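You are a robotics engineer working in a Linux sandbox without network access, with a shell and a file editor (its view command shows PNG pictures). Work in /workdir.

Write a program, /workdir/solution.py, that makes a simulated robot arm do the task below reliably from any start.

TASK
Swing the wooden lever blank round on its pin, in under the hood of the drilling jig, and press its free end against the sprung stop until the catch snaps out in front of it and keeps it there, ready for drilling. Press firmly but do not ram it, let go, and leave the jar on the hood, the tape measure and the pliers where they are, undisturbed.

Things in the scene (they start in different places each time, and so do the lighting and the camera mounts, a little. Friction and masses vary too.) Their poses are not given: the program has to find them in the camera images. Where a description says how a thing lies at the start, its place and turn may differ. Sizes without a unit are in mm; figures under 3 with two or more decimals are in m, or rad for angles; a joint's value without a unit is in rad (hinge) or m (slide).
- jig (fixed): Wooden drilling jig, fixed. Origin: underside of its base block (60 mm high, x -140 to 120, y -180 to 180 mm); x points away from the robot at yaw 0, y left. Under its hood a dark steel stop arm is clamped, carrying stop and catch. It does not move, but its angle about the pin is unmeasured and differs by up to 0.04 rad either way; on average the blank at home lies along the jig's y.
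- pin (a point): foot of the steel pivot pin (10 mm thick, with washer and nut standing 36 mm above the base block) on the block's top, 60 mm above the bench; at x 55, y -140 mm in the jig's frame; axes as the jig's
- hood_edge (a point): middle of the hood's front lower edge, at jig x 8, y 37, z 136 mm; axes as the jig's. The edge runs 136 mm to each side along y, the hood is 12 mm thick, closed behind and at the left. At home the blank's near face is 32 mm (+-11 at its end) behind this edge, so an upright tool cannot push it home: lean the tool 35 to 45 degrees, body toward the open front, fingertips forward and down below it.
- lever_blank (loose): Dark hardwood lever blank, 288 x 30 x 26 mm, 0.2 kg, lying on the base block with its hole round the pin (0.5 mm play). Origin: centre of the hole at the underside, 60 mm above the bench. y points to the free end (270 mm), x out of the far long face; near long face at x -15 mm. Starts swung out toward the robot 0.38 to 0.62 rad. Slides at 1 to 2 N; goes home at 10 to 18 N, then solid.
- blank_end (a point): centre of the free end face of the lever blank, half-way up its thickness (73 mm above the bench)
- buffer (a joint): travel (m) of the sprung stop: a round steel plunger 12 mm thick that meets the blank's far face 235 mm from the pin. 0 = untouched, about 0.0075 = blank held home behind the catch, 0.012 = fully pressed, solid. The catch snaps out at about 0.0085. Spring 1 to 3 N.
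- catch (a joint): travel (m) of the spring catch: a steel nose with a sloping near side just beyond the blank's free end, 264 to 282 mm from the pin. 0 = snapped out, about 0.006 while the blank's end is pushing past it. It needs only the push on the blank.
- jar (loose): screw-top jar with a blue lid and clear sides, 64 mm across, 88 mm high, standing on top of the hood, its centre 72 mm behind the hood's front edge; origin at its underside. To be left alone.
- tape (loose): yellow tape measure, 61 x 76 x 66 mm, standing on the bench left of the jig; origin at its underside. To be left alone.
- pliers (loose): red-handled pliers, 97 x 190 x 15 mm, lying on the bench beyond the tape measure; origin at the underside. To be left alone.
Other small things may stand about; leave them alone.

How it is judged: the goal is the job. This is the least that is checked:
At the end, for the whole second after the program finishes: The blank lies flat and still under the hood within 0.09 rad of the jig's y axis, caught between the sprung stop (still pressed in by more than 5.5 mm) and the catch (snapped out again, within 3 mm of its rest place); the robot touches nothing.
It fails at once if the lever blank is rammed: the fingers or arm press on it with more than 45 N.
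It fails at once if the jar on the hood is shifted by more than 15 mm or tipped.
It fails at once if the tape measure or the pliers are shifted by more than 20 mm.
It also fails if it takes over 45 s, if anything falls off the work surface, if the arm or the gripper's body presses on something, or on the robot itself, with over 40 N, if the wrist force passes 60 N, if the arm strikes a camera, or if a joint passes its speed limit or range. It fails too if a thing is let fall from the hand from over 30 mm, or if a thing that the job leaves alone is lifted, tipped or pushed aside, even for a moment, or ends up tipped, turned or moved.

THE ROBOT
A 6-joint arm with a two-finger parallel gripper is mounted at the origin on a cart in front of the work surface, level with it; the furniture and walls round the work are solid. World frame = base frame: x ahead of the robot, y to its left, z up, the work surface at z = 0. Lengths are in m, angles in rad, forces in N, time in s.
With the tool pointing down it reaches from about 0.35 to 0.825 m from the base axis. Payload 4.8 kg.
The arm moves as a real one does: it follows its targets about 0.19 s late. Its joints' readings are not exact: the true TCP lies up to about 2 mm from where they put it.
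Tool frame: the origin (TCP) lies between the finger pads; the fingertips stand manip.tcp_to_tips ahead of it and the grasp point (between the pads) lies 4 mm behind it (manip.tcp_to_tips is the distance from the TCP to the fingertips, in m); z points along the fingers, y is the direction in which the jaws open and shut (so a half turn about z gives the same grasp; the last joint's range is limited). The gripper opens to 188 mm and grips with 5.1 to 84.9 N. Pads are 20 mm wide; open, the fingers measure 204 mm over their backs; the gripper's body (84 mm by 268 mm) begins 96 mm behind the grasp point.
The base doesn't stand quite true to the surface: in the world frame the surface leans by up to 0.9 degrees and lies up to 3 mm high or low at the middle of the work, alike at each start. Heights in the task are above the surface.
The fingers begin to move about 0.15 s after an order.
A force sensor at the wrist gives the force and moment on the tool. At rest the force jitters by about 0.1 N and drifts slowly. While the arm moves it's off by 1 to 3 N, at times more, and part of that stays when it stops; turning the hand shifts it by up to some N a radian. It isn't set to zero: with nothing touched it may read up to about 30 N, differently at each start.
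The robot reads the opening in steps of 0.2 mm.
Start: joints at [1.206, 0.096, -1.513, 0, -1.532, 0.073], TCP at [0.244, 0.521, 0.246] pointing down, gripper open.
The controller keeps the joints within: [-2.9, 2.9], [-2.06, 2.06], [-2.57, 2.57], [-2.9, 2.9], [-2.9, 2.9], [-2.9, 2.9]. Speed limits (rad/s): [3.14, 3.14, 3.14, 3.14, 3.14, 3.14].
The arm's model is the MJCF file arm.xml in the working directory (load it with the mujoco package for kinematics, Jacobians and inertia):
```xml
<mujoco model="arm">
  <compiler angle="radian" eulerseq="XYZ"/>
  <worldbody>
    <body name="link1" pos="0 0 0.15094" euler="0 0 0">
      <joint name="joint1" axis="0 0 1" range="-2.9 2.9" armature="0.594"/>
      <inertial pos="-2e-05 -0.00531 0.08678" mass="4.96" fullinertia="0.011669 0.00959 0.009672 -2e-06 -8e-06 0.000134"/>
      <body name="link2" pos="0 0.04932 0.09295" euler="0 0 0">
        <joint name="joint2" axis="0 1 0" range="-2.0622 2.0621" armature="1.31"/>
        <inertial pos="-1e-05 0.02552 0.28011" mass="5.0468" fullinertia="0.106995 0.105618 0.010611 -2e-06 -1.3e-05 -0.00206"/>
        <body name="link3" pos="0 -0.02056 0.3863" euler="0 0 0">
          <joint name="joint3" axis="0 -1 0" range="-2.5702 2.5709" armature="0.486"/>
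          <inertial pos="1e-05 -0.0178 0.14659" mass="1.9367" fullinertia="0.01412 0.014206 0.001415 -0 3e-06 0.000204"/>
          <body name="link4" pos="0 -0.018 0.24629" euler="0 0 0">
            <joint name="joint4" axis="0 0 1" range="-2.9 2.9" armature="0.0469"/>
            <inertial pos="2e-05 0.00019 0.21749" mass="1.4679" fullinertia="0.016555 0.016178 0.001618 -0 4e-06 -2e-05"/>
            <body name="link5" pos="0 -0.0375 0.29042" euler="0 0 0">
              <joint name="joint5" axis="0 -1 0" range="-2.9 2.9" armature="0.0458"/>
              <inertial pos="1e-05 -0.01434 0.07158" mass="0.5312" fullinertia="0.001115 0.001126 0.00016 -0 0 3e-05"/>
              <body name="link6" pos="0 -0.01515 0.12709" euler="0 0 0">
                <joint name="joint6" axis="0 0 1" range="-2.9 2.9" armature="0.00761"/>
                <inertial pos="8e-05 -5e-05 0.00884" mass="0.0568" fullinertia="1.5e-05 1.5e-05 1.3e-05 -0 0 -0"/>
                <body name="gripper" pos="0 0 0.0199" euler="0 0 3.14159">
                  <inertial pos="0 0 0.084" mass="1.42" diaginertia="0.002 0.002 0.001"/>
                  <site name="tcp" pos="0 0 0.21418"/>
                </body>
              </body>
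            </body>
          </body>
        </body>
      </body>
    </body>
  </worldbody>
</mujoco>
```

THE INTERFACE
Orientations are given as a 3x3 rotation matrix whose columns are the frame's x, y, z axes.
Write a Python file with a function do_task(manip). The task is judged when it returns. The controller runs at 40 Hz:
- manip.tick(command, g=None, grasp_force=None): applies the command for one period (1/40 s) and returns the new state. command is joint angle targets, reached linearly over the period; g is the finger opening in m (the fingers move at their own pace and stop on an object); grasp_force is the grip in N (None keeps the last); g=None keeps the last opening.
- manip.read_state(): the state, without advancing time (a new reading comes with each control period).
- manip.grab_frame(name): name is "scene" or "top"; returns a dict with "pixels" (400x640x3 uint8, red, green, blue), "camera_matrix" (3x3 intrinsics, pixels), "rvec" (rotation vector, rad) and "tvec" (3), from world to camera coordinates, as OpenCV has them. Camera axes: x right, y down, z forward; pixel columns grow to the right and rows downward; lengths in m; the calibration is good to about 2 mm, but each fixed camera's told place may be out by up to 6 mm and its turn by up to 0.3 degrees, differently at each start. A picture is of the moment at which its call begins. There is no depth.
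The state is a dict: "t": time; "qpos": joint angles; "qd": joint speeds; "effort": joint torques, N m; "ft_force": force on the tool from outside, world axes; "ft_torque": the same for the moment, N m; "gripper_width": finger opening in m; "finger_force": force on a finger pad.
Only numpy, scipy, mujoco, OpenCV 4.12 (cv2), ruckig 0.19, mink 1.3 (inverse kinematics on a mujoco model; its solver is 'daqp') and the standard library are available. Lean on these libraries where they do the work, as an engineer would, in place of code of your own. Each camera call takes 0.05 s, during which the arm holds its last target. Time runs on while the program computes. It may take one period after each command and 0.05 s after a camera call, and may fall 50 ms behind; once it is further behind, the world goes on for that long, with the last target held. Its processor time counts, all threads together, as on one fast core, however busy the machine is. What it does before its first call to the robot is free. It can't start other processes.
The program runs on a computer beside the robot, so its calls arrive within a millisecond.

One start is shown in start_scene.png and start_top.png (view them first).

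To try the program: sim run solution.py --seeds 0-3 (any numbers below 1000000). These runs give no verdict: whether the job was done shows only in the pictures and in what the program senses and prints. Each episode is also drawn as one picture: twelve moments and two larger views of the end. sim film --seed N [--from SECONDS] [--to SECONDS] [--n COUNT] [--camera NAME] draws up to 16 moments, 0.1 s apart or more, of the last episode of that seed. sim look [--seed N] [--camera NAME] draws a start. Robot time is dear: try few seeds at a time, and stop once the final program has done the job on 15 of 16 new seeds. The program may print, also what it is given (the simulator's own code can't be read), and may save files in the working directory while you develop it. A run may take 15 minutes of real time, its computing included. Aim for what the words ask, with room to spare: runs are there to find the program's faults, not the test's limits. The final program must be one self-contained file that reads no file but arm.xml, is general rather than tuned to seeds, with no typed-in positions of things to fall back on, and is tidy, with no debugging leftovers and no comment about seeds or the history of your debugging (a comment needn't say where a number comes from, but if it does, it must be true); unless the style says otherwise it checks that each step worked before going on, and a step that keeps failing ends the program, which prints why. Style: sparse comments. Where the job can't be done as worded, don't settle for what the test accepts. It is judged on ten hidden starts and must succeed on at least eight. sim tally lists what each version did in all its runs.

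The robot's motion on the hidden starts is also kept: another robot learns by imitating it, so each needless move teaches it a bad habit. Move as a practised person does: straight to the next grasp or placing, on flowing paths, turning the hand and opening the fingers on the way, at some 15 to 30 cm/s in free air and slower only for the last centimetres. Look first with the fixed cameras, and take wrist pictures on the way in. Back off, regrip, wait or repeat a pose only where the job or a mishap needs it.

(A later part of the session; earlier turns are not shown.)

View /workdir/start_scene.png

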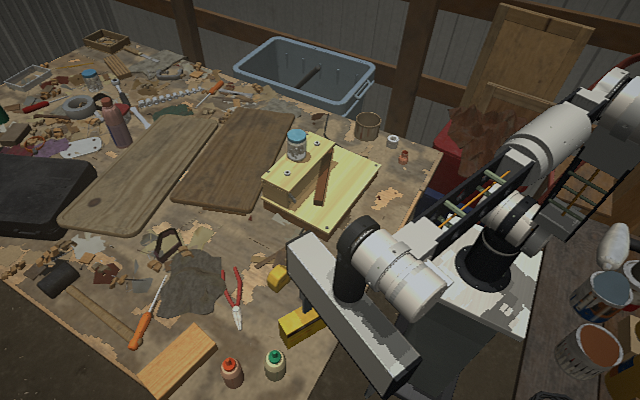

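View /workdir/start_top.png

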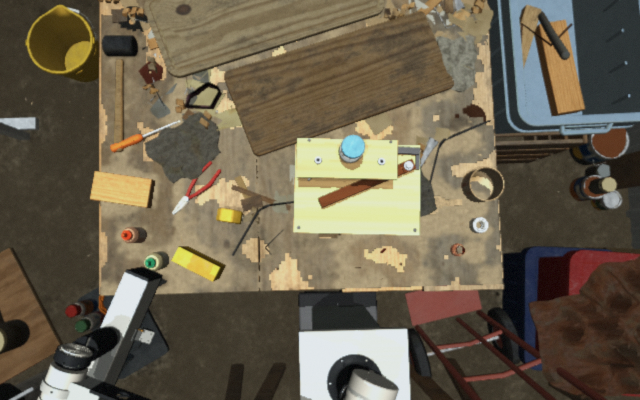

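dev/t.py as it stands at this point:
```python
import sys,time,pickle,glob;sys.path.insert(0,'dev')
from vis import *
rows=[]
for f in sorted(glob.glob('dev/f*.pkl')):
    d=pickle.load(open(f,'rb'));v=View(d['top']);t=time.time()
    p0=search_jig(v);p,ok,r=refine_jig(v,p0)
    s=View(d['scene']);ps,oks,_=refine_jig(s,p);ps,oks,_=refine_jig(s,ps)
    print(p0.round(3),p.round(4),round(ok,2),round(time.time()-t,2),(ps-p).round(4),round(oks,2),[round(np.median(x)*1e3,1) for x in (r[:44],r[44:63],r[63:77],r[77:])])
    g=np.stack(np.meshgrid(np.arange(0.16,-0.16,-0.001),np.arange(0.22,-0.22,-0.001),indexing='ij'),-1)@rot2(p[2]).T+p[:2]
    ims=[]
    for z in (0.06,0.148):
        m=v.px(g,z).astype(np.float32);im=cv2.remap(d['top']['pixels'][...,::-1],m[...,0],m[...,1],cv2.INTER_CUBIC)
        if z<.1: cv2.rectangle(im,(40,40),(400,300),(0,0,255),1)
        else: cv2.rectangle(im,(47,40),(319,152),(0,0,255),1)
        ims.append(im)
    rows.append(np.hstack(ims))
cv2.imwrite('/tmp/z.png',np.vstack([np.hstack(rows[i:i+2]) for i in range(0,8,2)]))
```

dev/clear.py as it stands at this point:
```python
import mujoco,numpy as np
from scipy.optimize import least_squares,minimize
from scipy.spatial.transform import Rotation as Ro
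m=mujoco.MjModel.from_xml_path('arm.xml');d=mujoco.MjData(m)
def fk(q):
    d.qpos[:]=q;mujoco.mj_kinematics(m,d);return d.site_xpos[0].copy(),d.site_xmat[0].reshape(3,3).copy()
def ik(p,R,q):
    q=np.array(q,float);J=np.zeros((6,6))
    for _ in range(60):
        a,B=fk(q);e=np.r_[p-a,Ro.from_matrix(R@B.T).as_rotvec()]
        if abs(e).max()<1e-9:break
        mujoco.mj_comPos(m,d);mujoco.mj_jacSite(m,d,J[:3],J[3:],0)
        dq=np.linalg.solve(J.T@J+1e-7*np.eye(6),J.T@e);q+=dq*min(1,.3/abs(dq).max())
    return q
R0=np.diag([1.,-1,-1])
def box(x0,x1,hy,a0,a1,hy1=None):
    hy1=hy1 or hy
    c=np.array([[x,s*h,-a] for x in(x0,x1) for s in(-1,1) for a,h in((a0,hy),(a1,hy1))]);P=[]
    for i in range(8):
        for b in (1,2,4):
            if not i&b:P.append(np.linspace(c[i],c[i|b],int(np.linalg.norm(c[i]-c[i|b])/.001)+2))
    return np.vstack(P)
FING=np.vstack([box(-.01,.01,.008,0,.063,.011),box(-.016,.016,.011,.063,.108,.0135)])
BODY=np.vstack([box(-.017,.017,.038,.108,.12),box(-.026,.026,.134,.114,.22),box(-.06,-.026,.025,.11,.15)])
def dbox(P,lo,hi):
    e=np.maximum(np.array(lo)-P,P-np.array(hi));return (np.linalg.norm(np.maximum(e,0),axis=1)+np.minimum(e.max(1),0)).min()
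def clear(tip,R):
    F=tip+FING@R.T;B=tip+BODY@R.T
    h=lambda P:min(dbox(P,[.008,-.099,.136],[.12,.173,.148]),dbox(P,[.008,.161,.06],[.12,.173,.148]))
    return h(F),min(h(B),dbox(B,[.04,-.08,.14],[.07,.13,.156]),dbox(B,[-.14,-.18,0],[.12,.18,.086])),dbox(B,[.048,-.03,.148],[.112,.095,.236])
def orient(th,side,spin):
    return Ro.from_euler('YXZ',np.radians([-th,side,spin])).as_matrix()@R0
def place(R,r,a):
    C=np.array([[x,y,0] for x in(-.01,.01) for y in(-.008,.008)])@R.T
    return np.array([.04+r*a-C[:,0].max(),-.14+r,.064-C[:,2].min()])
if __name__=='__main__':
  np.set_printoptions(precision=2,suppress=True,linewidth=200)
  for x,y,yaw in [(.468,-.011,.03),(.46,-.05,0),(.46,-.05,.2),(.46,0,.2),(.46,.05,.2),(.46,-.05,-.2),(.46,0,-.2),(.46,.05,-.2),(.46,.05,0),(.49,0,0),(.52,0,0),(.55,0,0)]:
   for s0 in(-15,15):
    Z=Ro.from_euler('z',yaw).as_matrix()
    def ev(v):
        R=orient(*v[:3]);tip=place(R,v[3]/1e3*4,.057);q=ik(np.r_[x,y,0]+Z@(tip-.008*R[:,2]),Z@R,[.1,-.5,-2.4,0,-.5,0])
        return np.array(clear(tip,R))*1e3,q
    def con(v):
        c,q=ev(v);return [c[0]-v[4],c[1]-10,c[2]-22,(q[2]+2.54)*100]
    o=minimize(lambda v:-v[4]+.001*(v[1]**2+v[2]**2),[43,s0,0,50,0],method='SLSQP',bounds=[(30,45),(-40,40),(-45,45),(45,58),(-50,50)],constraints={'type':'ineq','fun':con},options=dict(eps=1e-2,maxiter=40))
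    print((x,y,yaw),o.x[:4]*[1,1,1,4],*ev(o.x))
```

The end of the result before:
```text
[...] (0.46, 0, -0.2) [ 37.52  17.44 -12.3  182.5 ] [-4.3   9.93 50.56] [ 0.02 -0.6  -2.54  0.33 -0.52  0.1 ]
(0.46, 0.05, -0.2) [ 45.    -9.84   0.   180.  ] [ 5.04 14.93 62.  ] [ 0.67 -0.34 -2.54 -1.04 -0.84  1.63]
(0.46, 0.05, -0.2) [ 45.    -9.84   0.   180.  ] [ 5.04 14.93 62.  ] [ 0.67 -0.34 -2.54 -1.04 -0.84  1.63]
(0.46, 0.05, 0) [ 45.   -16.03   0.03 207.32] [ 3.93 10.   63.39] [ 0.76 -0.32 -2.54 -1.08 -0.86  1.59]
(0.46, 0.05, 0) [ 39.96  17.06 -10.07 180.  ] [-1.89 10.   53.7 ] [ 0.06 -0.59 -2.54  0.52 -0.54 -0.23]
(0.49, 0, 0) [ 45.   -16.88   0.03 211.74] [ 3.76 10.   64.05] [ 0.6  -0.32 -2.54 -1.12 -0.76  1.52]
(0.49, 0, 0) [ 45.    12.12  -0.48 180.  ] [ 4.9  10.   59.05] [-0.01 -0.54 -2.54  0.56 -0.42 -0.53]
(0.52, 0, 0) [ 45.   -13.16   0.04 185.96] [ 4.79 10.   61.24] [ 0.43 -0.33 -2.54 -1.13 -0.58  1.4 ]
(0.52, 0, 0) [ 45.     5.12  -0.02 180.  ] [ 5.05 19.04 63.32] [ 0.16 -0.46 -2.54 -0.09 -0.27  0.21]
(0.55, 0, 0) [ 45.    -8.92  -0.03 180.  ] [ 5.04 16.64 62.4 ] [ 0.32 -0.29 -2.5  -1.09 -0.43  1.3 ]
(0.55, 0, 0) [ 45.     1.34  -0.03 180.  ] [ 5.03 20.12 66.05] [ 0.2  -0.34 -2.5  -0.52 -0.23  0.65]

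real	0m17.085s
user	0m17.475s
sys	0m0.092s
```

```bash
cd /workdir; cat > solution.py <<'E'
"""Swing the lever blank in under the jig's hood with the shut fingers and press it home."""
import cv2
import mink
import mujoco
import numpy as np
from scipy.interpolate import CubicSpline
from scipy.ndimage import map_coordinates
from scipy.optimize import least_squares
from scipy.spatial.transform import Rotation, Slerp

DT = 1 / 40

# The jig, in its own frame.
BASE_TOP, BLANK_TOP, HOOD_TOP = 0.060, 0.086, 0.148
PIN = np.array([0.055, -0.140])
BLANK_HALF_WIDTH = 0.015
# Edges seen from above: start, end (wood on the left) and height.
OUTLINE = [((-0.140, 0.180), (-0.140, -0.180), BASE_TOP),
           ((-0.140, -0.180), (0.020, -0.180), BASE_TOP),
           ((-0.020, 0.180), (-0.140, 0.180), BASE_TOP),
           ((0.115, -0.099), (0.115, 0.173), HOOD_TOP)]
# Lean of the bench in the arm's frame, measured by touch: z = a x + b y + c.
BENCH_PLANE = np.array([-0.011, -0.0085, 0.0049])

# The hand.
TOOL_DOWN = np.diag([1.0, -1.0, -1.0])
TIP_CORNERS = np.array([[x, y, 0] for x in (-0.010, 0.010) for y in (-0.008, 0.008)])
TIP_GAP = 0.004
LEAN_RATE = 2.9          # rad per m of push; keeps the elbow off its limit
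JOINT_LIMITS = np.array([2.85, 2.0, 2.55, 2.85, 2.85, 2.85])

# The motion.
FREE_SPEED, SWING_SPEED, ACCELERATION = 0.28, 0.09, 0.5
RUN_UP = 0.022
SLOW_ZONE = 0.020        # the stop may turn solid this far short of its average place
OVERTRAVEL = 0.036
PRESS_LEAD = 0.0045
PRESS_FORCE = 24.0
FORCE_LIMIT = 36.0


class StepFailed(Exception):
    pass


def rot2(angle):
    c, s = np.cos(angle), np.sin(angle)
    return np.array([[c, -s], [s, c]])


def smoothstep(u):
    u = np.clip(u, 0, 1)
    return u * u * (3 - 2 * u)


class View:
    """A picture whose brightness can be read at points of the world."""

    def __init__(self, frame):
        self.grey = cv2.cvtColor(frame["pixels"], cv2.COLOR_RGB2GRAY).astype(np.float32)
        turn = cv2.Rodrigues(np.asarray(frame["rvec"], float))[0]
        self.projection = frame["camera_matrix"] @ np.column_stack([turn, frame["tvec"]])

    def sample(self, xy, z):
        p = self.projection
        h = xy @ p[:, :2].T + np.multiply.outer(z, p[:, 2]) + p[:, 3]
        return map_coordinates(self.grey, [h[..., 1] / h[..., 2], h[..., 0] / h[..., 2]],
                               order=1, mode="nearest")


def outline_points(spacing):
    points, normals, heights = [], [], []
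    for start, end, z in OUTLINE:
        length = np.linalg.norm(np.subtract(end, start))
        along = np.subtract(end, start) / length
        for s in np.arange(0.01, length - 0.005, spacing):
            points.append(start + s * along)
            normals.append(rot2(np.pi / 2) @ along)
            heights.append(z)
    return np.array(points), np.array(normals), np.array(heights)


def search_jig(view):
    """The (x, y, yaw) on a coarse grid at which the outline is most clearly brighter inside."""
    cell, margin = 0.005, 50
    xs, ys = np.arange(0.1, 1.1, cell), np.arange(-0.6, 0.6, cell)
    grid = np.stack(np.meshgrid(xs, ys, indexing="ij"), -1)
    planes = {z: cv2.GaussianBlur(view.sample(grid, z), (0, 0), 0.8) for z in (BASE_TOP, HOOD_TOP)}
    nx, ny = len(xs) - 2 * margin, len(ys) - 2 * margin

    def shifted(point, z):
        i, j = np.rint(point / cell + margin).astype(int)
        return planes[z][i:i + nx, j:j + ny]

    points, normals, heights = outline_points(0.025)
    found = []
    for yaw in np.arange(-0.7, 0.71, 0.035):
        score = sum(np.clip(shifted(p + 0.007 * n, z) - shifted(p - 0.007 * n, z), -40, 40)
                    for p, n, z in zip(points @ rot2(yaw).T, normals @ rot2(yaw).T, heights))
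        i, j = np.unravel_index(score.argmax(), score.shape)
        found.append((score[i, j], xs[i + margin], ys[j + margin], yaw))
    return np.array(max(found)[1:])


def find_jig(view):
    pose = search_jig(view)
    points, normals, heights = outline_points(0.008)
    for reach in (0.012, 0.006):
        offsets = np.arange(-reach, reach, 0.0005)
        p, n = points @ rot2(pose[2]).T + pose[:2], normals @ rot2(pose[2]).T
        across = p[:, None] + offsets[:, None] * n[:, None]
        contrast = (view.sample(across + 0.002 * n[:, None], heights[:, None])
                    - view.sample(across - 0.002 * n[:, None], heights[:, None]))
        edge = p + offsets[contrast.argmax(1), None] * n
        fit = least_squares(lambda v: ((points @ rot2(v[2]).T + v[:2] - edge) * n).sum(1),
                            pose, loss="cauchy", f_scale=0.001)
        pose = fit.x
    if np.mean((abs(fit.fun) < 0.003) & (contrast.max(1) > 8)) < 0.6:
        raise StepFailed("the jig's outline was not found")
    return pose


def find_blank(view, jig):
    """The angle by which the blank is swung out: a dark strip that points at the pin."""
    pin = jig[:2] + rot2(jig[2]) @ PIN

    def brightness(angle, lanes):
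        strip = np.array([[x, y] for x in lanes for y in np.arange(0.19, 0.262, 0.006)])
        return view.sample(pin + strip @ rot2(jig[2] + angle).T, BLANK_TOP).mean()

    angles = np.arange(0.25, 0.8, 0.005)
    ratios = [brightness(a, (-0.012, -0.006, 0, 0.006, 0.012)) / brightness(a, (-0.02, 0.02))
              for a in angles]
    if min(ratios) > 0.85:
        raise StepFailed("the blank was not found in front of the hood")
    return angles[np.argmin(ratios)]


class Kinematics:
    """Poses of the point between the fingertips."""

    def __init__(self, tcp_to_tips):
        model = mujoco.MjModel.from_xml_path("arm.xml")
        model.site("tcp").pos[2] += tcp_to_tips
        model.site("tcp").sameframe[:] = 0
        self.configuration = mink.Configuration(model)
        self.task = mink.FrameTask("tcp", "site", position_cost=1.0, orientation_cost=0.3, lm_damping=0.1)

    def forward(self, q):
        self.configuration.update(q)
        site = self.configuration.data.site("tcp")
        return site.xpos.copy(), site.xmat.reshape(3, 3).copy()

    def inverse(self, position, rotation, seed):
        """Joint angles near the seed, or None if the pose is out of reach."""
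        self.configuration.update(seed)
        self.task.set_target(mink.SE3.from_rotation_and_translation(mink.SO3.from_matrix(rotation), position))
        for _ in range(30):
            step = mink.solve_ik(self.configuration, [self.task], 1.0, "daqp", damping=1e-8, limits=[])
            self.configuration.integrate_inplace(step, 1.0)
            if abs(step).max() < 2e-3:
                q = self.configuration.q
                return q if np.all(abs(q) < JOINT_LIMITS) else None
        return None

    def follow(self, poses, seed):
        joints = []
        for position, rotation in poses:
            seed = self.inverse(position, rotation, seed)
            if seed is None:
                return None
            joints.append(seed)
        return np.array(joints)


class Stroke:
    """The fingertips' arc about the pin. Its coordinate is in m, 0 at the blank's average home."""

    def __init__(self, jig, lean, roll):
        self.yaw, self.lean, self.roll = jig[2], lean, roll
        self.pin = jig[:2] + rot2(jig[2]) @ PIN
        # Rolled to the left, the hand works further out so that its low end misses the hood.
        self.radius = 0.19 + 0.2 * max(0.0, -roll - 0.2)
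        corners = TIP_CORNERS @ self.rotation(0.01, yaw=0).T
        self.offset = np.array([-BLANK_HALF_WIDTH - corners[:, 0].max(), self.radius])
        self.height = BASE_TOP + TIP_GAP - corners[:, 2].min()

    def rotation(self, s, yaw):
        lean = self.lean - LEAN_RATE * max(0.0, 0.005 - s)
        return Rotation.from_euler("ZYX", [yaw, -lean, self.roll]).as_matrix() @ TOOL_DOWN

    def pose(self, s, lift=0.0):
        xy = self.pin + rot2(self.yaw - s / self.radius) @ self.offset
        return np.r_[xy, self.height + lift + BENCH_PLANE @ [*xy, 1]], self.rotation(s, self.yaw)

    def coordinate(self, position):
        x, y = rot2(-self.yaw) @ (position[:2] - self.pin)
        return self.radius * (np.arctan2(x, y) - np.arctan2(*self.offset))

    def direction(self, s):
        return np.r_[rot2(self.yaw - s / self.radius)[:, 0], 0]


def choose_stroke(kinematics, jig):
    """The fullest lean and the least sideways roll that the elbow allows, and joints at home."""
    for lean in np.radians([45, 43, 41, 39, 37]):
        for roll in np.radians([0, 4, 8, -8, 12, -12, 14, 16, -16, -19, -22]):
            stroke = Stroke(jig, lean, roll)
            q = kinematics.follow([stroke.pose(s) for s in (0.005, -0.03)],
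                                  np.array([0.2, -0.4, -2.4, 0, -0.6, 0]))
            if q is not None:
                return stroke
    raise StepFailed("the jig is out of the leaning hand's reach")


def joint_path(kinematics, coordinates, poses, seed):
    joints = kinematics.follow(poses, seed)
    if joints is None:
        raise StepFailed("the path leaves the arm's reach")
    return CubicSpline(coordinates, joints)


def plan_push(kinematics, stroke, q, s_land):
    """One path, by length, from q down in front of the blank and on along the stroke."""
    start, start_rotation = kinematics.forward(q)
    land, land_rotation = stroke.pose(s_land)
    behind = land - 0.035 * stroke.direction(s_land)
    controls = np.array([start, (2 * start + behind) / 3, behind + [0, 0, 0.16], behind, land])
    controls[1, 2] = start[2]
    u = np.linspace(0, 1, 25)[:, None]
    curve = sum(k * u ** i * (1 - u) ** (4 - i) * p for i, (k, p) in enumerate(zip((1, 4, 6, 4, 1), controls)))
    length = np.r_[0, np.cumsum(np.linalg.norm(np.diff(curve, axis=0), axis=1))]
    turn = Slerp([0, 1], Rotation.from_matrix([start_rotation, land_rotation]))
    poses = list(zip(curve, turn(smoothstep(length / length[-1])).as_matrix()))
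    arc = np.linspace(s_land, OVERTRAVEL, 25)[1:]
    return joint_path(kinematics, np.r_[length - length[-1] + s_land, arc],
                      poses + [stroke.pose(s) for s in arc], q)


class Arm:
    def __init__(self, manip):
        self.manip = manip
        self.kinematics = Kinematics(manip.tcp_to_tips)
        self.state = manip.read_state()
        self.target = np.array(self.state["qpos"])

    def tick(self, q):
        self.target = q
        self.state = self.manip.tick(q, g=0.0, grasp_force=40.0)

    def tip(self):
        return self.kinematics.forward(self.state["qpos"])[0]


def push_home(arm, stroke, path, s_land):
    s, speed = path.x[0], 0.0
    bias = np.array(arm.state["ft_force"])
    while True:
        reached = stroke.coordinate(arm.tip())
        force = arm.state["ft_force"] - bias
        if s < s_land:
            bias = bias + 0.15 * force
        push = -force @ stroke.direction(max(s, s_land))
        if np.linalg.norm(force) > FORCE_LIMIT or push > PRESS_FORCE or s >= OVERTRAVEL:
            return s
        wanted = min(FREE_SPEED, np.sqrt(SWING_SPEED ** 2 + ACCELERATION * max(0, s_land - 0.02 - s)))
        speed = min(wanted, speed + ACCELERATION * DT)
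        if s > s_land:
            room = max(-SLOW_ZONE, reached + PRESS_LEAD) - s
            speed = min(speed, max(0.003, min(room / DT / 2, np.sqrt(0.02 ** 2 + 0.25 * max(0, -SLOW_ZONE - s)))))
        s += speed * DT
        arm.tick(path(s))


def withdraw(arm, stroke, s):
    u = np.linspace(0, 1, 10)
    poses = [stroke.pose(s - 0.085 * k, lift=0.03 * k ** 2) for k in u]
    path = joint_path(arm.kinematics, u, poses, arm.target)
    for k in smoothstep(np.arange(1, 50) / 40):
        arm.tick(path(k))


def do_task(manip):
    arm = Arm(manip)
    try:
        view = View(manip.grab_frame("top"))
        jig = find_jig(view)
        angle = find_blank(view, jig)
        stroke = choose_stroke(arm.kinematics, jig)
        s_land = -angle * stroke.radius - RUN_UP
        path = plan_push(arm.kinematics, stroke, arm.target, s_land)
        s = push_home(arm, stroke, path, s_land)
        withdraw(arm, stroke, s)
    except StepFailed as failure:
        print("Stopped:", failure)
E
cat > dev/off.py <<'E'
import sys,time,pickle,glob;sys.path[:0]=['.','dev']
from solution import *
import clear
np.set_printoptions(precision=2,suppress=True,linewidth=200)
K=Kinematics(.008);q0=np.array([1.206,0.096,-1.513,0,-1.532,0.073]);print(K.forward(q0)[0]*1e3)
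cases=[]
for f in sorted(glob.glob('dev/f*.pkl')):
    v=View(pickle.load(open(f,'rb'))['top']);j=find_jig(v);cases.append((j,find_blank(v,j)))
cases+=[(np.array([x,y,w]),a) for x,a in((.455,.62),(.49,.38),(.58,.5)) for y in(-.05,0,.05) for w in(-.2,0,.2)]
for j,a in cases:
    t=time.time()
    try:
        st=choose_stroke(K,j);sl=-a*st.radius-RUN_UP;P=plan_push(K,st,q0,sl)
    except StepFailed as e: print(j,e);continue
    t=time.time()-t;Z=Rotation.from_euler('z',j[2]).as_matrix();C=[];low=1
    S=np.linspace(P.x[0],.057*st.radius,150)
    for s in S:
        p,R=K.forward(P(s));p[2]-=BENCH_PLANE@[*p[:2],1];C.append(clear.clear(Z.T@(p-[*j[:2],0]),Z.T@R));low=min(low,(p+clear.BODY@R.T)[:,2].min())
    print(j,round(a,2),np.degrees([st.lean,st.roll]),'t',round(t,2),'clr',np.min(C,0)*1e3,'low',round(low,3),'q3',P(S)[:,2].min().round(3),'dq/ds',abs(P(S,1)).max().round(1),P(0.))
E
python dev/off.py
```

```text
[243.76 520.88 238.74]
[ 0.49  0.05 -0.17] 0.4 [45. -8.] t 0.01 clr [ 4.64 17.95 63.37] low 0.104 q3 -2.515 dq/ds 7.1 [ 0.62 -0.32 -2.51 -1.04 -0.75  1.57]
[ 0.47 -0.01  0.03] 0.42 [43. 16.] t 0.01 clr [ 2.5  -1.22 51.05] low 0.104 q3 -2.541 dq/ds 5.6 [-0.15 -0.59 -2.54  0.72 -0.64 -0.77]
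[ 0.56 -0.01  0.18] 0.48 [45.  0.] t 0.01 clr [ 4.63 20.36 66.45] low 0.106 q3 -2.44 dq/ds 5.7 [ 0.13 -0.35 -2.44  0.13 -0.28 -0.16]
[ 0.52 -0.04 -0.2 ] 0.56 [45. -8.] t 0.01 clr [ 4.66 17.93 63.38] low 0.104 q3 -2.522 dq/ds 8.7 [ 0.35 -0.33 -2.52 -1.05 -0.58  1.41]
[ 0.57 -0.02 -0.17] 0.43 [45.  0.] t 0.01 clr [ 4.67 20.36 66.49] low 0.106 q3 -2.463 dq/ds 12.7 [ 0.24 -0.26 -2.46 -0.95 -0.35  1.23]
[ 0.55 -0.05 -0.05] 0.47 [45.  0.] t 0.01 clr [ 4.65 20.39 66.47] low 0.106 q3 -2.519 dq/ds 12.2 [ 0.14 -0.37 -2.52 -0.51 -0.27  0.62]
[ 0.56  0.02 -0.09] 0.4 [45.  0.] t 0.01 clr [ 4.64 20.39 66.47] low 0.106 q3 -2.475 dq/ds 13.0 [ 0.32 -0.27 -2.47 -0.94 -0.35  1.21]
[ 0.55  0.04 -0.1 ] 0.58 [45.  0.] t 0.01 clr [ 4.68 20.33 66.52] low 0.106 q3 -2.481 dq/ds 12.1 [ 0.37 -0.28 -2.48 -0.98 -0.39  1.29]
[ 0.46 -0.05 -0.2 ] 0.62 [ 45. -19.] t 0.01 clr [ 3.54  9.18 65.21] low 0.098 q3 -2.537 dq/ds 5.7 [ 0.62 -0.3  -2.52 -1.05 -0.95  1.62]
[ 0.46 -0.05  0.  ] 0.62 [43. 16.] t 0.02 clr [ 2.54 -1.18 51.11] low 0.104 q3 -2.548 dq/ds 5.4 [-0.29 -0.61 -2.55  0.76 -0.71 -0.86]
[ 0.46 -0.05  0.2 ] 0.62 [45. 12.] t 0.01 clr [ 4.69  7.27 56.7 ] low 0.102 q3 -2.533 dq/ds 5.1 [-0.37 -0.58 -2.53  0.85 -0.81 -1.14]
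[ 0.46  0.   -0.2 ] 0.62 [ 45. -16.] t 0.01 clr [ 4.01  9.97 63.4 ] low 0.1 q3 -2.522 dq/ds 5.5 [ 0.69 -0.29 -2.51 -1.02 -0.95  1.65]
[0.46 0.   0.  ] the path leaves the arm's reach
[0.46 0.   0.2 ] 0.62 [45. 16.] t 0.01 clr [ 4.7   0.98 53.82] low 0.1 q3 -2.541 dq/ds 5.5 [-0.27 -0.58 -2.54  0.87 -0.8  -1.09]
[ 0.46  0.05 -0.2 ] 0.62 [ 45. -12.] t 0.01 clr [ 4.61 13.03 62.39] low 0.102 q3 -2.519 dq/ds 5.3 [ 0.74 -0.3  -2.51 -1.01 -0.92  1.66]
[0.46 0.05 0.  ] 0.62 [ 45. -19.] t 0.01 clr [ 3.54  9.18 65.21] low 0.098 q3 -2.528 dq/ds 5.7 [ 0.84 -0.28 -2.51 -1.04 -0.96  1.63]
[0.46 0.05 0.2 ] 0.62 [41. 14.] t 0.02 clr [ 0.36  1.52 49.6 ] low 0.109 q3 -2.55 dq/ds 4.6 [ 0.02 -0.63 -2.55  0.61 -0.66 -0.66]
[ 0.49 -0.05 -0.2 ] 0.38 [ 45. -16.] t 0.01 clr [ 3.99  9.96 63.38] low 0.1 q3 -2.51 dq/ds 6.2 [ 0.51 -0.28 -2.5  -1.08 -0.82  1.56]
[ 0.49 -0.05  0.  ] 0.38 [45. 12.] t 0.01 clr [ 4.62  7.2  56.61] low 0.102 q3 -2.528 dq/ds 7.3 [-0.17 -0.54 -2.52  0.69 -0.53 -0.75]
[ 0.49 -0.05  0.2 ] 0.38 [45.  4.] t 0.01 clr [ 4.62 19.38 62.96] low 0.105 q3 -2.543 dq/ds 6.5 [-0.14 -0.58 -2.54  0.62 -0.54 -0.8 ]
[ 0.49  0.   -0.2 ] 0.38 [ 45. -12.] t 0.01 clr [ 4.54 12.98 62.29] low 0.102 q3 -2.513 dq/ds 6.4 [ 0.56 -0.3  -2.51 -1.05 -0.8   1.57]
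[0.49 0.   0.  ] 0.38 [45. 16.] t 0.01 clr [ 4.62  0.9  53.73] low 0.1 q3 -2.536 dq/ds 7.6 [-0.08 -0.54 -2.53  0.73 -0.52 -0.72]
[0.49 0.   0.2 ] 0.38 [45.  8.] t 0.02 clr [ 4.62 15.96 59.68] low 0.104 q3 -2.541 dq/ds 6.6 [-0.05 -0.57 -2.54  0.64 -0.54 -0.76]
[ 0.49  0.05 -0.2 ] 0.38 [45. -8.] t 0.01 clr [ 4.62 17.98 63.34] low 0.104 q3 -2.495 dq/ds 6.7 [ 0.63 -0.29 -2.49 -1.04 -0.78  1.61]
[0.49 0.05 0.  ] 0.38 [ 45. -16.] t 0.01 clr [ 3.99  9.96 63.38] low 0.1 q3 -2.508 dq/ds 6.2 [ 0.71 -0.27 -2.5  -1.08 -0.82  1.56]
[0.49 0.05 0.2 ] 0.38 [45. 12.] t 0.01 clr [ 4.62  7.2  56.61] low 0.102 q3 -2.53 dq/ds 6.9 [ 0.04 -0.54 -2.53  0.68 -0.52 -0.74]
[ 0.58 -0.05 -0.2 ] 0.5 [45.  0.] t 0.01 clr [ 4.62 20.43 66.43] low 0.106 q3 -2.431 dq/ds 16.2 [ 0.17 -0.22 -2.43 -0.94 -0.32  1.19]
[ 0.58 -0.05  0.  ] 0.5 [45.  0.] t 0.02 clr [ 4.62 20.43 66.43] low 0.106 q3 -2.429 dq/ds 10.2 [ 0.11 -0.27 -2.43 -0.34 -0.23  0.41]
[ 0.58 -0.05  0.2 ] 0.5 [45.  0.] t 0.01 clr [ 4.62 20.43 66.43] low 0.106 q3 -2.362 dq/ds 8.2 [-0.03 -0.28 -2.36  0.49 -0.34 -0.63]
[ 0.58  0.   -0.2 ] 0.5 [45.  0.] t 0.01 clr [ 4.62 20.43 66.43] low 0.106 q3 -2.413 dq/ds 13.6 [ 0.29 -0.19 -2.41 -1.03 -0.39  1.36]
[0.58 0.   0.  ] 0.5 [45.  0.] t 0.01 clr [ 4.62 20.43 66.43] low 0.106 q3 -2.449 dq/ds 16.4 [ 0.22 -0.26 -2.45 -0.68 -0.25  0.83]
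[0.58 0.   0.2 ] 0.5 [45.  0.] t 0.01 clr [ 4.62 20.43 66.43] low 0.106 q3 -2.393 dq/ds 5.2 [ 0.13 -0.29 -2.39  0.18 -0.27 -0.23]
[ 0.58  0.05 -0.2 ] 0.5 [45.  0.] t 0.01 clr [ 4.62 20.43 66.43] low 0.106 q3 -2.377 dq/ds 11.1 [ 0.41 -0.14 -2.38 -1.08 -0.47  1.49]
[0.58 0.05 0.  ] 0.5 [45.  0.] t 0.01 clr [ 4.62 20.43 66.43] low 0.106 q3 -2.438 dq/ds 16.3 [ 0.33 -0.23 -2.44 -0.9  -0.3   1.12]
[0.58 0.05 0.2 ] 0.5 [45.  0.] t 0.01 clr [ 4.62 20.43 66.43] low 0.106 q3 -2.421 dq/ds 6.7 [ 0.27 -0.27 -2.42 -0.21 -0.23  0.26]
```

```bash
cd /workdir; sed -i 's/.134,.114,.22/.134,.108,.22/' dev/clear.py; cat > dev/c2.py <<'E'
import sys;sys.path[:0]=['dev']
from clear import *
np.set_printoptions(precision=2,suppress=True,linewidth=200)
for lean in (45,42):
 for roll in (8,12,16,20,-12,-16,-20,-24):
  for r in ((.19,.16) if roll>0 else (.19,.21,.23)):
    o=[]
    for spin in ((0,-3,-6,-9,-12) if roll>0 else (0,3,6)):
        R=orient(lean,roll,spin);tip=place(R,r,.057);q=ik(np.r_[.465,0,0]+tip-.008*R[:,2],R,[.1,-.5,-2.4,0,-.5,0])
        c=clear(tip,R);o.append('%3d: %4.1f %4.1f %.3f'%(spin,c[0]*1e3,c[1]*1e3,q[2]))
    print(lean,roll,r,' | '.join(o))
E
python dev/c2.py
```

```text
45 8 0.19   0:  4.6 10.2 -2.663 |  -3:  3.7 13.7 -2.662 |  -6:  2.9 17.5 -2.661 |  -9:  2.2 16.5 -2.661 | -12:  1.9 12.2 -2.662
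45 8 0.16   0:  5.8 15.4 -2.641 |  -3:  4.9 17.6 -2.640 |  -6:  4.1 17.5 -2.639 |  -9:  3.4 16.5 -2.639 | -12:  3.1 12.2 -2.639
45 12 0.19   0:  4.6  2.7 -2.618 |  -3:  3.7  7.2 -2.617 |  -6:  2.9 11.7 -2.617 |  -9:  2.2  9.7 -2.616 | -12:  1.4  5.5 -2.615
45 12 0.16   0:  5.9  9.2 -2.595 |  -3:  5.0 12.3 -2.595 |  -6:  4.1 14.0 -2.594 |  -9:  3.4  9.7 -2.593 | -12:  2.7  5.5 -2.592
45 16 0.19   0:  4.6 -2.8 -2.577 |  -3:  3.8  1.0 -2.576 |  -6:  3.0  6.7 -2.575 |  -9:  2.3  2.5 -2.575 | -12:  1.5 -1.6 -2.574
45 16 0.16   0:  5.8  4.4 -2.555 |  -3:  5.0  7.6 -2.554 |  -6:  4.2  6.7 -2.553 |  -9:  3.5  2.5 -2.553 | -12:  2.8 -1.6 -2.552
45 20 0.19   0:  4.6 -3.7 -2.539 |  -3:  3.8 -0.4 -2.539 |  -6:  3.1 -0.7 -2.538 |  -9:  2.3 -4.8 -2.537 | -12:  1.7 -8.8 -2.537
45 20 0.16   0:  5.8  0.2 -2.515 |  -3:  5.0  3.1 -2.514 |  -6:  4.3 -0.7 -2.514 |  -9:  3.6 -4.8 -2.513 | -12:  2.9 -8.8 -2.513
45 -12 0.19   0:  4.6  6.9 -2.667 |   3:  3.7 10.1 -2.666 |   6:  2.9 13.6 -2.665
45 -12 0.21   0:  3.8  9.8 -2.641 |   3:  2.9 11.4 -2.640 |   6:  2.1 14.0 -2.639
45 -12 0.23   0:  3.0 12.9 -2.612 |   3:  2.2 13.6 -2.612 |   6:  1.3 14.8 -2.611
45 -16 0.19   0:  4.6  1.9 -2.633 |   3:  3.8  5.2 -2.632 |   6:  3.0  8.5 -2.631
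45 -16 0.21   0:  3.8  4.9 -2.603 |   3:  3.0  7.3 -2.603 |   6:  2.2  9.9 -2.602
45 -16 0.23   0:  3.0  9.2 -2.572 |   3:  2.2 10.0 -2.571 |   6:  1.4 11.4 -2.571
45 -20 0.19   0:  4.6 -2.0 -2.592 |   3:  3.8  0.6 -2.592 |   6:  3.1  3.7 -2.591
45 -20 0.21   0:  3.8  1.4 -2.560 |   3:  3.0  3.7 -2.560 |   6:  2.3  6.1 -2.559
45 -20 0.23   0:  3.0  6.0 -2.527 |   3:  2.2  7.0 -2.526 |   6:  1.5  8.4 -2.526
45 -24 0.19   0:  4.6 -5.1 -2.548 |   3:  3.8 -2.9 -2.548 |   6:  3.1 -0.7 -2.547
45 -24 0.21   0:  3.8 -1.3 -2.514 |   3:  3.0  0.4 -2.513 |   6:  2.3  2.5 -2.513
45 -24 0.23   0:  3.0  3.3 -2.478 |   3:  2.3  4.6 -2.478 |   6:  1.5  5.9 -2.477
42 8 0.19   0:  1.4  8.3 -2.614 |  -3:  0.7 10.1 -2.613 |  -6: -0.1 14.9 -2.612 |  -9: -0.5 19.2 -2.612 | -12: -0.6 17.1 -2.613
42 8 0.16   0:  2.7 13.3 -2.597 |  -3:  1.8 14.6 -2.596 |  -6:  1.0 17.2 -2.595 |  -9:  0.6 20.9 -2.595 | -12:  0.2 17.1 -2.595
42 12 0.19   0:  1.4 -0.1 -2.576 |  -3:  0.5  3.8 -2.576 |  -6:  0.0  8.5 -2.575 |  -9: -0.6 13.3 -2.574 | -12: -1.1 10.0 -2.574
42 12 0.16   0:  2.7  6.7 -2.556 |  -3:  1.8  8.7 -2.556 |  -6:  1.0 12.1 -2.555 |  -9:  0.4 13.9 -2.554 | -12: -0.0 10.0 -2.554
42 16 0.19   0:  1.4 -5.3 -2.539 |  -3:  0.5 -1.7 -2.538 |  -6:  0.1  3.3 -2.538 |  -9: -0.6  6.4 -2.537 | -12: -1.1  2.6 -2.536
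42 16 0.16   0:  2.7  0.8 -2.518 |  -3:  1.8  4.1 -2.518 |  -6:  1.0  7.4 -2.517 |  -9:  0.5  6.4 -2.516 | -12: -0.3  2.6 -2.515
42 20 0.19   0:  1.4 -5.9 -2.504 |  -3:  0.6 -2.8 -2.503 |  -6:  0.0  0.6 -2.502 |  -9: -0.5 -1.3 -2.502 | -12: -1.0 -5.1 -2.501
42 20 0.16   0:  2.7 -2.5 -2.480 |  -3:  1.9  0.1 -2.480 |  -6:  1.2  2.5 -2.479 |  -9:  0.4 -1.3 -2.479 | -12:  0.1 -5.1 -2.478
42 -12 0.19   0:  1.4  4.7 -2.621 |   3:  0.5  6.5 -2.620 |   6:  0.0 10.2 -2.619
42 -12 0.21   0:  0.6  8.2 -2.596 |   3: -0.2  8.5 -2.596 |   6: -0.7 10.4 -2.595
42 -12 0.23   0:  0.1 11.7 -2.570 |   3: -0.7 11.5 -2.569 |   6: -1.4 12.0 -2.568
42 -16 0.19   0:  1.4 -0.8 -2.590 |   3:  0.5  1.8 -2.590 |   6:  0.1  5.3 -2.589
42 -16 0.21   0:  0.6  3.3 -2.562 |   3: -0.1  3.8 -2.562 |   6: -0.7  6.4 -2.561
42 -16 0.23   0: -0.1  8.1 -2.532 |   3: -0.6  7.8 -2.532 |   6: -1.4  8.3 -2.531
42 -20 0.19   0:  1.4 -4.4 -2.554 |   3:  0.6 -2.0 -2.553 |   6:  0.0  0.7 -2.553
42 -20 0.21   0:  0.6 -0.1 -2.523 |   3: -0.1  0.3 -2.522 |   6: -0.5  2.7 -2.522
42 -20 0.23   0: -0.0  5.1 -2.490 |   3: -0.8  4.5 -2.490 |   6: -1.0  5.0 -2.489
42 -24 0.19   0:  1.4 -6.0 -2.512 |   3:  0.6 -5.5 -2.512 |   6:  0.2 -3.0 -2.511
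42 -24 0.21   0:  0.6 -2.7 -2.479 |   3: -0.1 -2.2 -2.479 |   6: -0.5 -0.5 -2.479
42 -24 0.23   0: -0.2  2.8 -2.445 |   3: -0.6  1.7 -2.444 |   6: -1.1  2.4 -2.444
```

```bash
cd /workdir; python - <<'E'
s=open('solution.py').read()
a=s.index('def choose_stroke');b=s.index('class Arm')
s=s[:a]+'''def push_path(kinematics, stroke, q):
    """Joints, by length of path, from q down in front of the blank and on along the stroke."""
    start, start_rotation = kinematics.forward(q)
    land, land_rotation = stroke.pose(stroke.start)
    behind = land - 0.035 * stroke.direction(stroke.start)
    ahead = np.r_[(2 * start[:2] + behind[:2]) / 3, start[2]]
    bezier = BPoly(np.array([start, ahead, behind + [0, 0, 0.16], behind, land])[:, None], [0, 1])
    curve = bezier(np.linspace(0, 1, 25))
    length = np.r_[0, np.cumsum(np.linalg.norm(np.diff(curve, axis=0), axis=1))]
    turn = Slerp([0, 1], Rotation.from_matrix([start_rotation, land_rotation]))
    poses = list(zip(curve, turn(smoothstep(length / length[-1])).as_matrix()))
    arc = np.linspace(stroke.start, OVERTRAVEL, 25)[1:]
    return kinematics.follow(np.r_[length - length[-1] + stroke.start, arc],
                             poses + [stroke.pose(s) for s in arc], q)


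def plan_push(kinematics, jig, blank_angle, q):
    for posture in POSTURES:
        stroke = Stroke(jig, blank_angle, posture)
        path = push_path(kinematics, stroke, q)
        if path is not None:
            return stroke, path
    raise StepFailed("the jig is out of the leaning hand's reach")


'''+s[b:]
s=s.replace("import CubicSpline","import BPoly, CubicSpline")
s=s.replace('''    def follow(self, poses, seed):
''','''    def follow(self, coordinates, poses, seed):
        """A joint spline through the poses, or None if one is out of reach."""
''').replace("return np.array(joints)","return CubicSpline(coordinates, joints)")
s=s.replace('''    def __init__(self, jig, lean, roll):
        self.yaw, self.lean, self.roll = jig[2], lean, roll
''','''    def __init__(self, jig, blank_angle, posture):
        self.lean, self.roll, self.spin = np.radians(posture[:3])
        self.radius, self.yaw = posture[3], jig[2]
''').replace('''        # Rolled to the left, the hand works further out so that its low end misses the hood.
        self.radius = 0.19 + 0.2 * max(0.0, -roll - 0.2)
''','''        self.start = -blank_angle * self.radius - RUN_UP
''').replace('''        return Rotation.from_euler("ZYX", [yaw, -lean, self.roll]).as_matrix() @ TOOL_DOWN''',
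'''        turn = Rotation.from_euler("Z", yaw) * Rotation.from_euler("YXZ", [-lean, self.roll, self.spin])
        return turn.as_matrix() @ TOOL_DOWN''')
s=s.replace('''JOINT_LIMITS =''','''# Forward lean, sideways roll, spin (degrees) and distance of the push from the pin, best first.
# A near jig folds the elbow to its limit unless the hand rolls; spin and distance then keep
# the low end of the gripper's body off the hood.
POSTURES = [(45, 0, 0, 0.19), (45, 5, 0, 0.19), (45, -8, 0, 0.19), (45, 9, -1, 0.19),
            (45, -12, 0, 0.20), (45, 12, -3, 0.18), (45, -16, 0, 0.225), (45, -20, 0, 0.23),
            (45, 16, -4, 0.165), (43, 16, -5, 0.165), (43, -22, 0, 0.23), (41, 16, -6, 0.165)]
JOINT_LIMITS =''')
s=s.replace("def push_home(arm, stroke, path, s_land)","def push_home(arm, stroke, path)")
s=s.replace('''        angle = find_blank(view, jig)
        stroke = choose_stroke(arm.kinematics, jig)
        s_land = -angle * stroke.radius - RUN_UP
        path = plan_push(arm.kinematics, stroke, arm.target, s_land)
        s = push_home(arm, stroke, path, s_land)''','''        stroke, path = plan_push(arm.kinematics, jig, find_blank(view, jig), arm.target)
        s = push_home(arm, stroke, path)''').replace("s_land","stroke.start")
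s=s.replace("joint_path(arm.kinematics, u,","arm.kinematics.follow(u,")
open('solution.py','w').write(s)
o=open('dev/off.py').read().replace("st=choose_stroke(K,j);sl=-a*st.radius-RUN_UP;P=plan_push(K,st,q0,sl)","st,P=plan_push(K,j,a,q0)")
open('dev/off.py','w').write(o)
E
python dev/off.py | cut -c1-130
cat > dev/wrap.txt <<'E'

import pickle
_do=do_task;_plan=plan_push;_info={}
def plan_push(k,jig,a,q):
    r=_plan(k,jig,a,q);_info.update(jig=jig,a=a,st=r[0].__dict__);print('jig',jig.round(3),round(a,2),np.degrees([r[0].lean,r[0].roll]),r[0].radius);return r
class _M:
    def __init__(s,m): s.m=m;s.log=[];s.tcp_to_tips=m.tcp_to_tips;s.read_state=m.read_state;s.grab_frame=m.grab_frame
    def tick(s,q,**k):
        r=s.m.tick(q,**k);s.log.append((np.array(q),r));return r
def do_task(m):
    w=_M(m);_do(w)
    fr=[m.grab_frame(n) for n in('top','scene')]
    pickle.dump((_info,w.log,fr),open('dev/log_%d_%d.p'%(_info['jig'][0]*1e3,_info['a']*100),'wb'))
E
cat solution.py dev/wrap.txt > dev/logged.py; sim run dev/logged.py --seeds 4
```

```text
[243.76 520.88 238.74]
[ 0.49  0.05 -0.17] 0.4 [45. -8.] t 0.02 clr [ 4.64 13.57 59.1 ] low 0.104 q3 -2.515 dq/ds 7.1 [ 0.62 -0.32 -2.51 -1.04 -0.75  1.5
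[ 0.47 -0.01  0.03] 0.42 [45. 16.] t 0.06 clr [ 4.5   7.4  57.26] low 0.096 q3 -2.538 dq/ds 7.1 [-0.27 -0.57 -2.54  0.83 -0.68 -0.
[ 0.56 -0.01  0.18] 0.48 [45.  0.] t 0.01 clr [ 4.63 20.36 62.21] low 0.106 q3 -2.44 dq/ds 5.7 [ 0.13 -0.35 -2.44  0.13 -0.28 -0.1
[ 0.52 -0.04 -0.2 ] 0.56 [45. -8.] t 0.03 clr [ 4.66 13.58 59.12] low 0.104 q3 -2.522 dq/ds 8.7 [ 0.35 -0.33 -2.52 -1.05 -0.58  1.
[ 0.57 -0.02 -0.17] 0.43 [45.  0.] t 0.01 clr [ 4.67 20.36 62.25] low 0.106 q3 -2.463 dq/ds 12.7 [ 0.24 -0.26 -2.46 -0.95 -0.35  1
[ 0.55 -0.05 -0.05] 0.47 [45.  0.] t 0.01 clr [ 4.65 20.39 62.23] low 0.106 q3 -2.519 dq/ds 12.2 [ 0.14 -0.37 -2.52 -0.51 -0.27  0
[ 0.56  0.02 -0.09] 0.4 [45.  0.] t 0.01 clr [ 4.64 20.39 62.22] low 0.106 q3 -2.475 dq/ds 13.0 [ 0.32 -0.27 -2.47 -0.94 -0.35  1.
[ 0.55  0.04 -0.1 ] 0.58 [45.  0.] t 0.01 clr [ 4.68 20.33 62.27] low 0.106 q3 -2.481 dq/ds 12.1 [ 0.37 -0.28 -2.48 -0.98 -0.39  1
[ 0.46 -0.05 -0.2 ] 0.62 [ 45. -16.] t 0.05 clr [ 3.19  8.34 61.75] low 0.1 q3 -2.545 dq/ds 6.1 [ 0.61 -0.34 -2.55 -1.04 -0.9   1.
[ 0.46 -0.05  0.  ] 0.62 [45. 16.] t 0.06 clr [ 4.5   7.4  57.26] low 0.096 q3 -2.54 dq/ds 6.1 [-0.4  -0.58 -2.54  0.86 -0.75 -0.9
[ 0.46 -0.05  0.2 ] 0.62 [45. 12.] t 0.05 clr [ 4.21  8.81 56.28] low 0.102 q3 -2.515 dq/ds 4.8 [-0.4  -0.55 -2.52  0.86 -0.82 -1.
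[ 0.46  0.   -0.2 ] 0.62 [ 45. -16.] t 0.05 clr [ 3.19  8.34 61.75] low 0.1 q3 -2.491 dq/ds 5.5 [ 0.73 -0.24 -2.47 -1.02 -0.97  1.
[0.46 0.   0.  ] 0.62 [ 43. -22.] t 0.07 clr [ 0.83  3.94 61.28] low 0.092 q3 -2.529 dq/ds 5.2 [ 0.78 -0.3  -2.51 -1.01 -0.98  1.5
[0.46 0.   0.2 ] 0.62 [45. 16.] t 0.07 clr [ 4.5   7.4  57.26] low 0.096 q3 -2.502 dq/ds 5.5 [-0.35 -0.52 -2.5   0.9  -0.84 -1.12]
[ 0.46  0.05 -0.2 ] 0.62 [ 45. -12.] t 0.03 clr [ 4.27  8.47 58.82] low 0.102 q3 -2.505 dq/ds 5.5 [ 0.76 -0.28 -2.49 -1.01 -0.93  
[0.46 0.05 0.  ] 0.62 [ 45. -16.] t 0.05 clr [ 3.19  8.34 61.75] low 0.1 q3 -2.532 dq/ds 5.9 [ 0.83 -0.32 -2.53 -1.04 -0.91  1.61]
[0.46 0.05 0.2 ] 0.62 [43. 16.] t 0.07 clr [ 2.12  6.37 54.87] low 0.097 q3 -2.526 dq/ds 5.5 [-0.15 -0.58 -2.53  0.79 -0.74 -0.85]
[ 0.49 -0.05 -0.2 ] 0.38 [ 45. -16.] t 0.05 clr [ 3.18  8.33 61.73] low 0.1 q3 -2.481 dq/ds 5.8 [ 0.55 -0.24 -2.47 -1.07 -0.85  1.
[ 0.49 -0.05  0.  ] 0.38 [45. 12.] t 0.05 clr [ 4.14  8.73 56.19] low 0.102 q3 -2.517 dq/ds 7.8 [-0.21 -0.53 -2.51  0.72 -0.55 -0.
[ 0.49 -0.05  0.2 ] 0.38 [45.  5.] t 0.02 clr [ 4.61 17.19 57.87] low 0.105 q3 -2.531 dq/ds 6.7 [-0.17 -0.57 -2.53  0.67 -0.57 -0.
[ 0.49  0.   -0.2 ] 0.38 [ 45. -12.] t 0.04 clr [ 4.23  8.44 58.77] low 0.102 q3 -2.5 dq/ds 6.5 [ 0.58 -0.28 -2.5  -1.05 -0.8   1.
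[0.49 0.   0.  ] 0.38 [ 45. -16.] t 0.05 clr [ 3.18  8.33 61.73] low 0.1 q3 -2.545 dq/ds 6.5 [ 0.64 -0.33 -2.55 -1.08 -0.78  1.51]
[0.49 0.   0.2 ] 0.38 [45.  9.] t 0.03 clr [ 4.31  8.95 55.41] low 0.103 q3 -2.53 dq/ds 6.7 [-0.08 -0.56 -2.53  0.69 -0.56 -0.8 ]
[ 0.49  0.05 -0.2 ] 0.38 [45. -8.] t 0.02 clr [ 4.62 13.56 59.08] low 0.104 q3 -2.495 dq/ds 6.7 [ 0.63 -0.29 -2.49 -1.04 -0.78  1.
[0.49 0.05 0.  ] 0.38 [ 45. -16.] t 0.05 clr [ 3.18  8.33 61.73] low 0.1 q3 -2.479 dq/ds 5.9 [ 0.75 -0.23 -2.47 -1.07 -0.85  1.59]
[0.49 0.05 0.2 ] 0.38 [45. 12.] t 0.05 clr [ 4.14  8.73 56.19] low 0.102 q3 -2.519 dq/ds 7.9 [-0.   -0.53 -2.51  0.72 -0.55 -0.74]
[ 0.58 -0.05 -0.2 ] 0.5 [45.  0.] t 0.01 clr [ 4.62 20.43 62.19] low 0.106 q3 -2.431 dq/ds 16.2 [ 0.17 -0.22 -2.43 -0.94 -0.32  1.
[ 0.58 -0.05  0.  ] 0.5 [45.  0.] t 0.02 clr [ 4.62 20.43 62.19] low 0.106 q3 -2.429 dq/ds 10.2 [ 0.11 -0.27 -2.43 -0.34 -0.23  0.
[ 0.58 -0.05  0.2 ] 0.5 [45.  0.] t 0.01 clr [ 4.62 20.43 62.19] low 0.106 q3 -2.362 dq/ds 8.2 [-0.03 -0.28 -2.36  0.49 -0.34 -0.6
[ 0.58  0.   -0.2 ] 0.5 [45.  0.] t 0.01 clr [ 4.62 20.43 62.19] low 0.106 q3 -2.413 dq/ds 13.6 [ 0.29 -0.19 -2.41 -1.03 -0.39  1.
[0.58 0.   0.  ] 0.5 [45.  0.] t 0.01 clr [ 4.62 20.43 62.19] low 0.106 q3 -2.449 dq/ds 16.4 [ 0.22 -0.26 -2.45 -0.68 -0.25  0.83]
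[0.58 0.   0.2 ] 0.5 [45.  0.] t 0.01 clr [ 4.62 20.43 62.19] low 0.106 q3 -2.393 dq/ds 5.2 [ 0.13 -0.29 -2.39  0.18 -0.27 -0.23]
[ 0.58  0.05 -0.2 ] 0.5 [45.  0.] t 0.02 clr [ 4.62 20.43 62.19] low 0.106 q3 -2.377 dq/ds 11.1 [ 0.41 -0.14 -2.38 -1.08 -0.47  1.
[0.58 0.05 0.  ] 0.5 [45.  0.] t 0.01 clr [ 4.62 20.43 62.19] low 0.106 q3 -2.438 dq/ds 16.3 [ 0.33 -0.23 -2.44 -0.9  -0.3   1.12]
[0.58 0.05 0.2 ] 0.5 [45.  0.] t 0.01 clr [ 4.62 20.43 62.19] low 0.106 q3 -2.421 dq/ds 6.7 [ 0.27 -0.27 -2.42 -0.21 -0.23  0.26]
seed 4: ran (9.4 s)
  peaks (forces smoothed over 0.04 s; joint_speed as a share of its limit): {'wrist_N': 34.64, 'joint_speed': 0.39}
  printed:
    jig [ 0.566 -0.02  -0.171] 0.43 [45.  0.] 0.19
seed 4 drawn, picture: /workdir/pics/film_10_4.png
1 run
```

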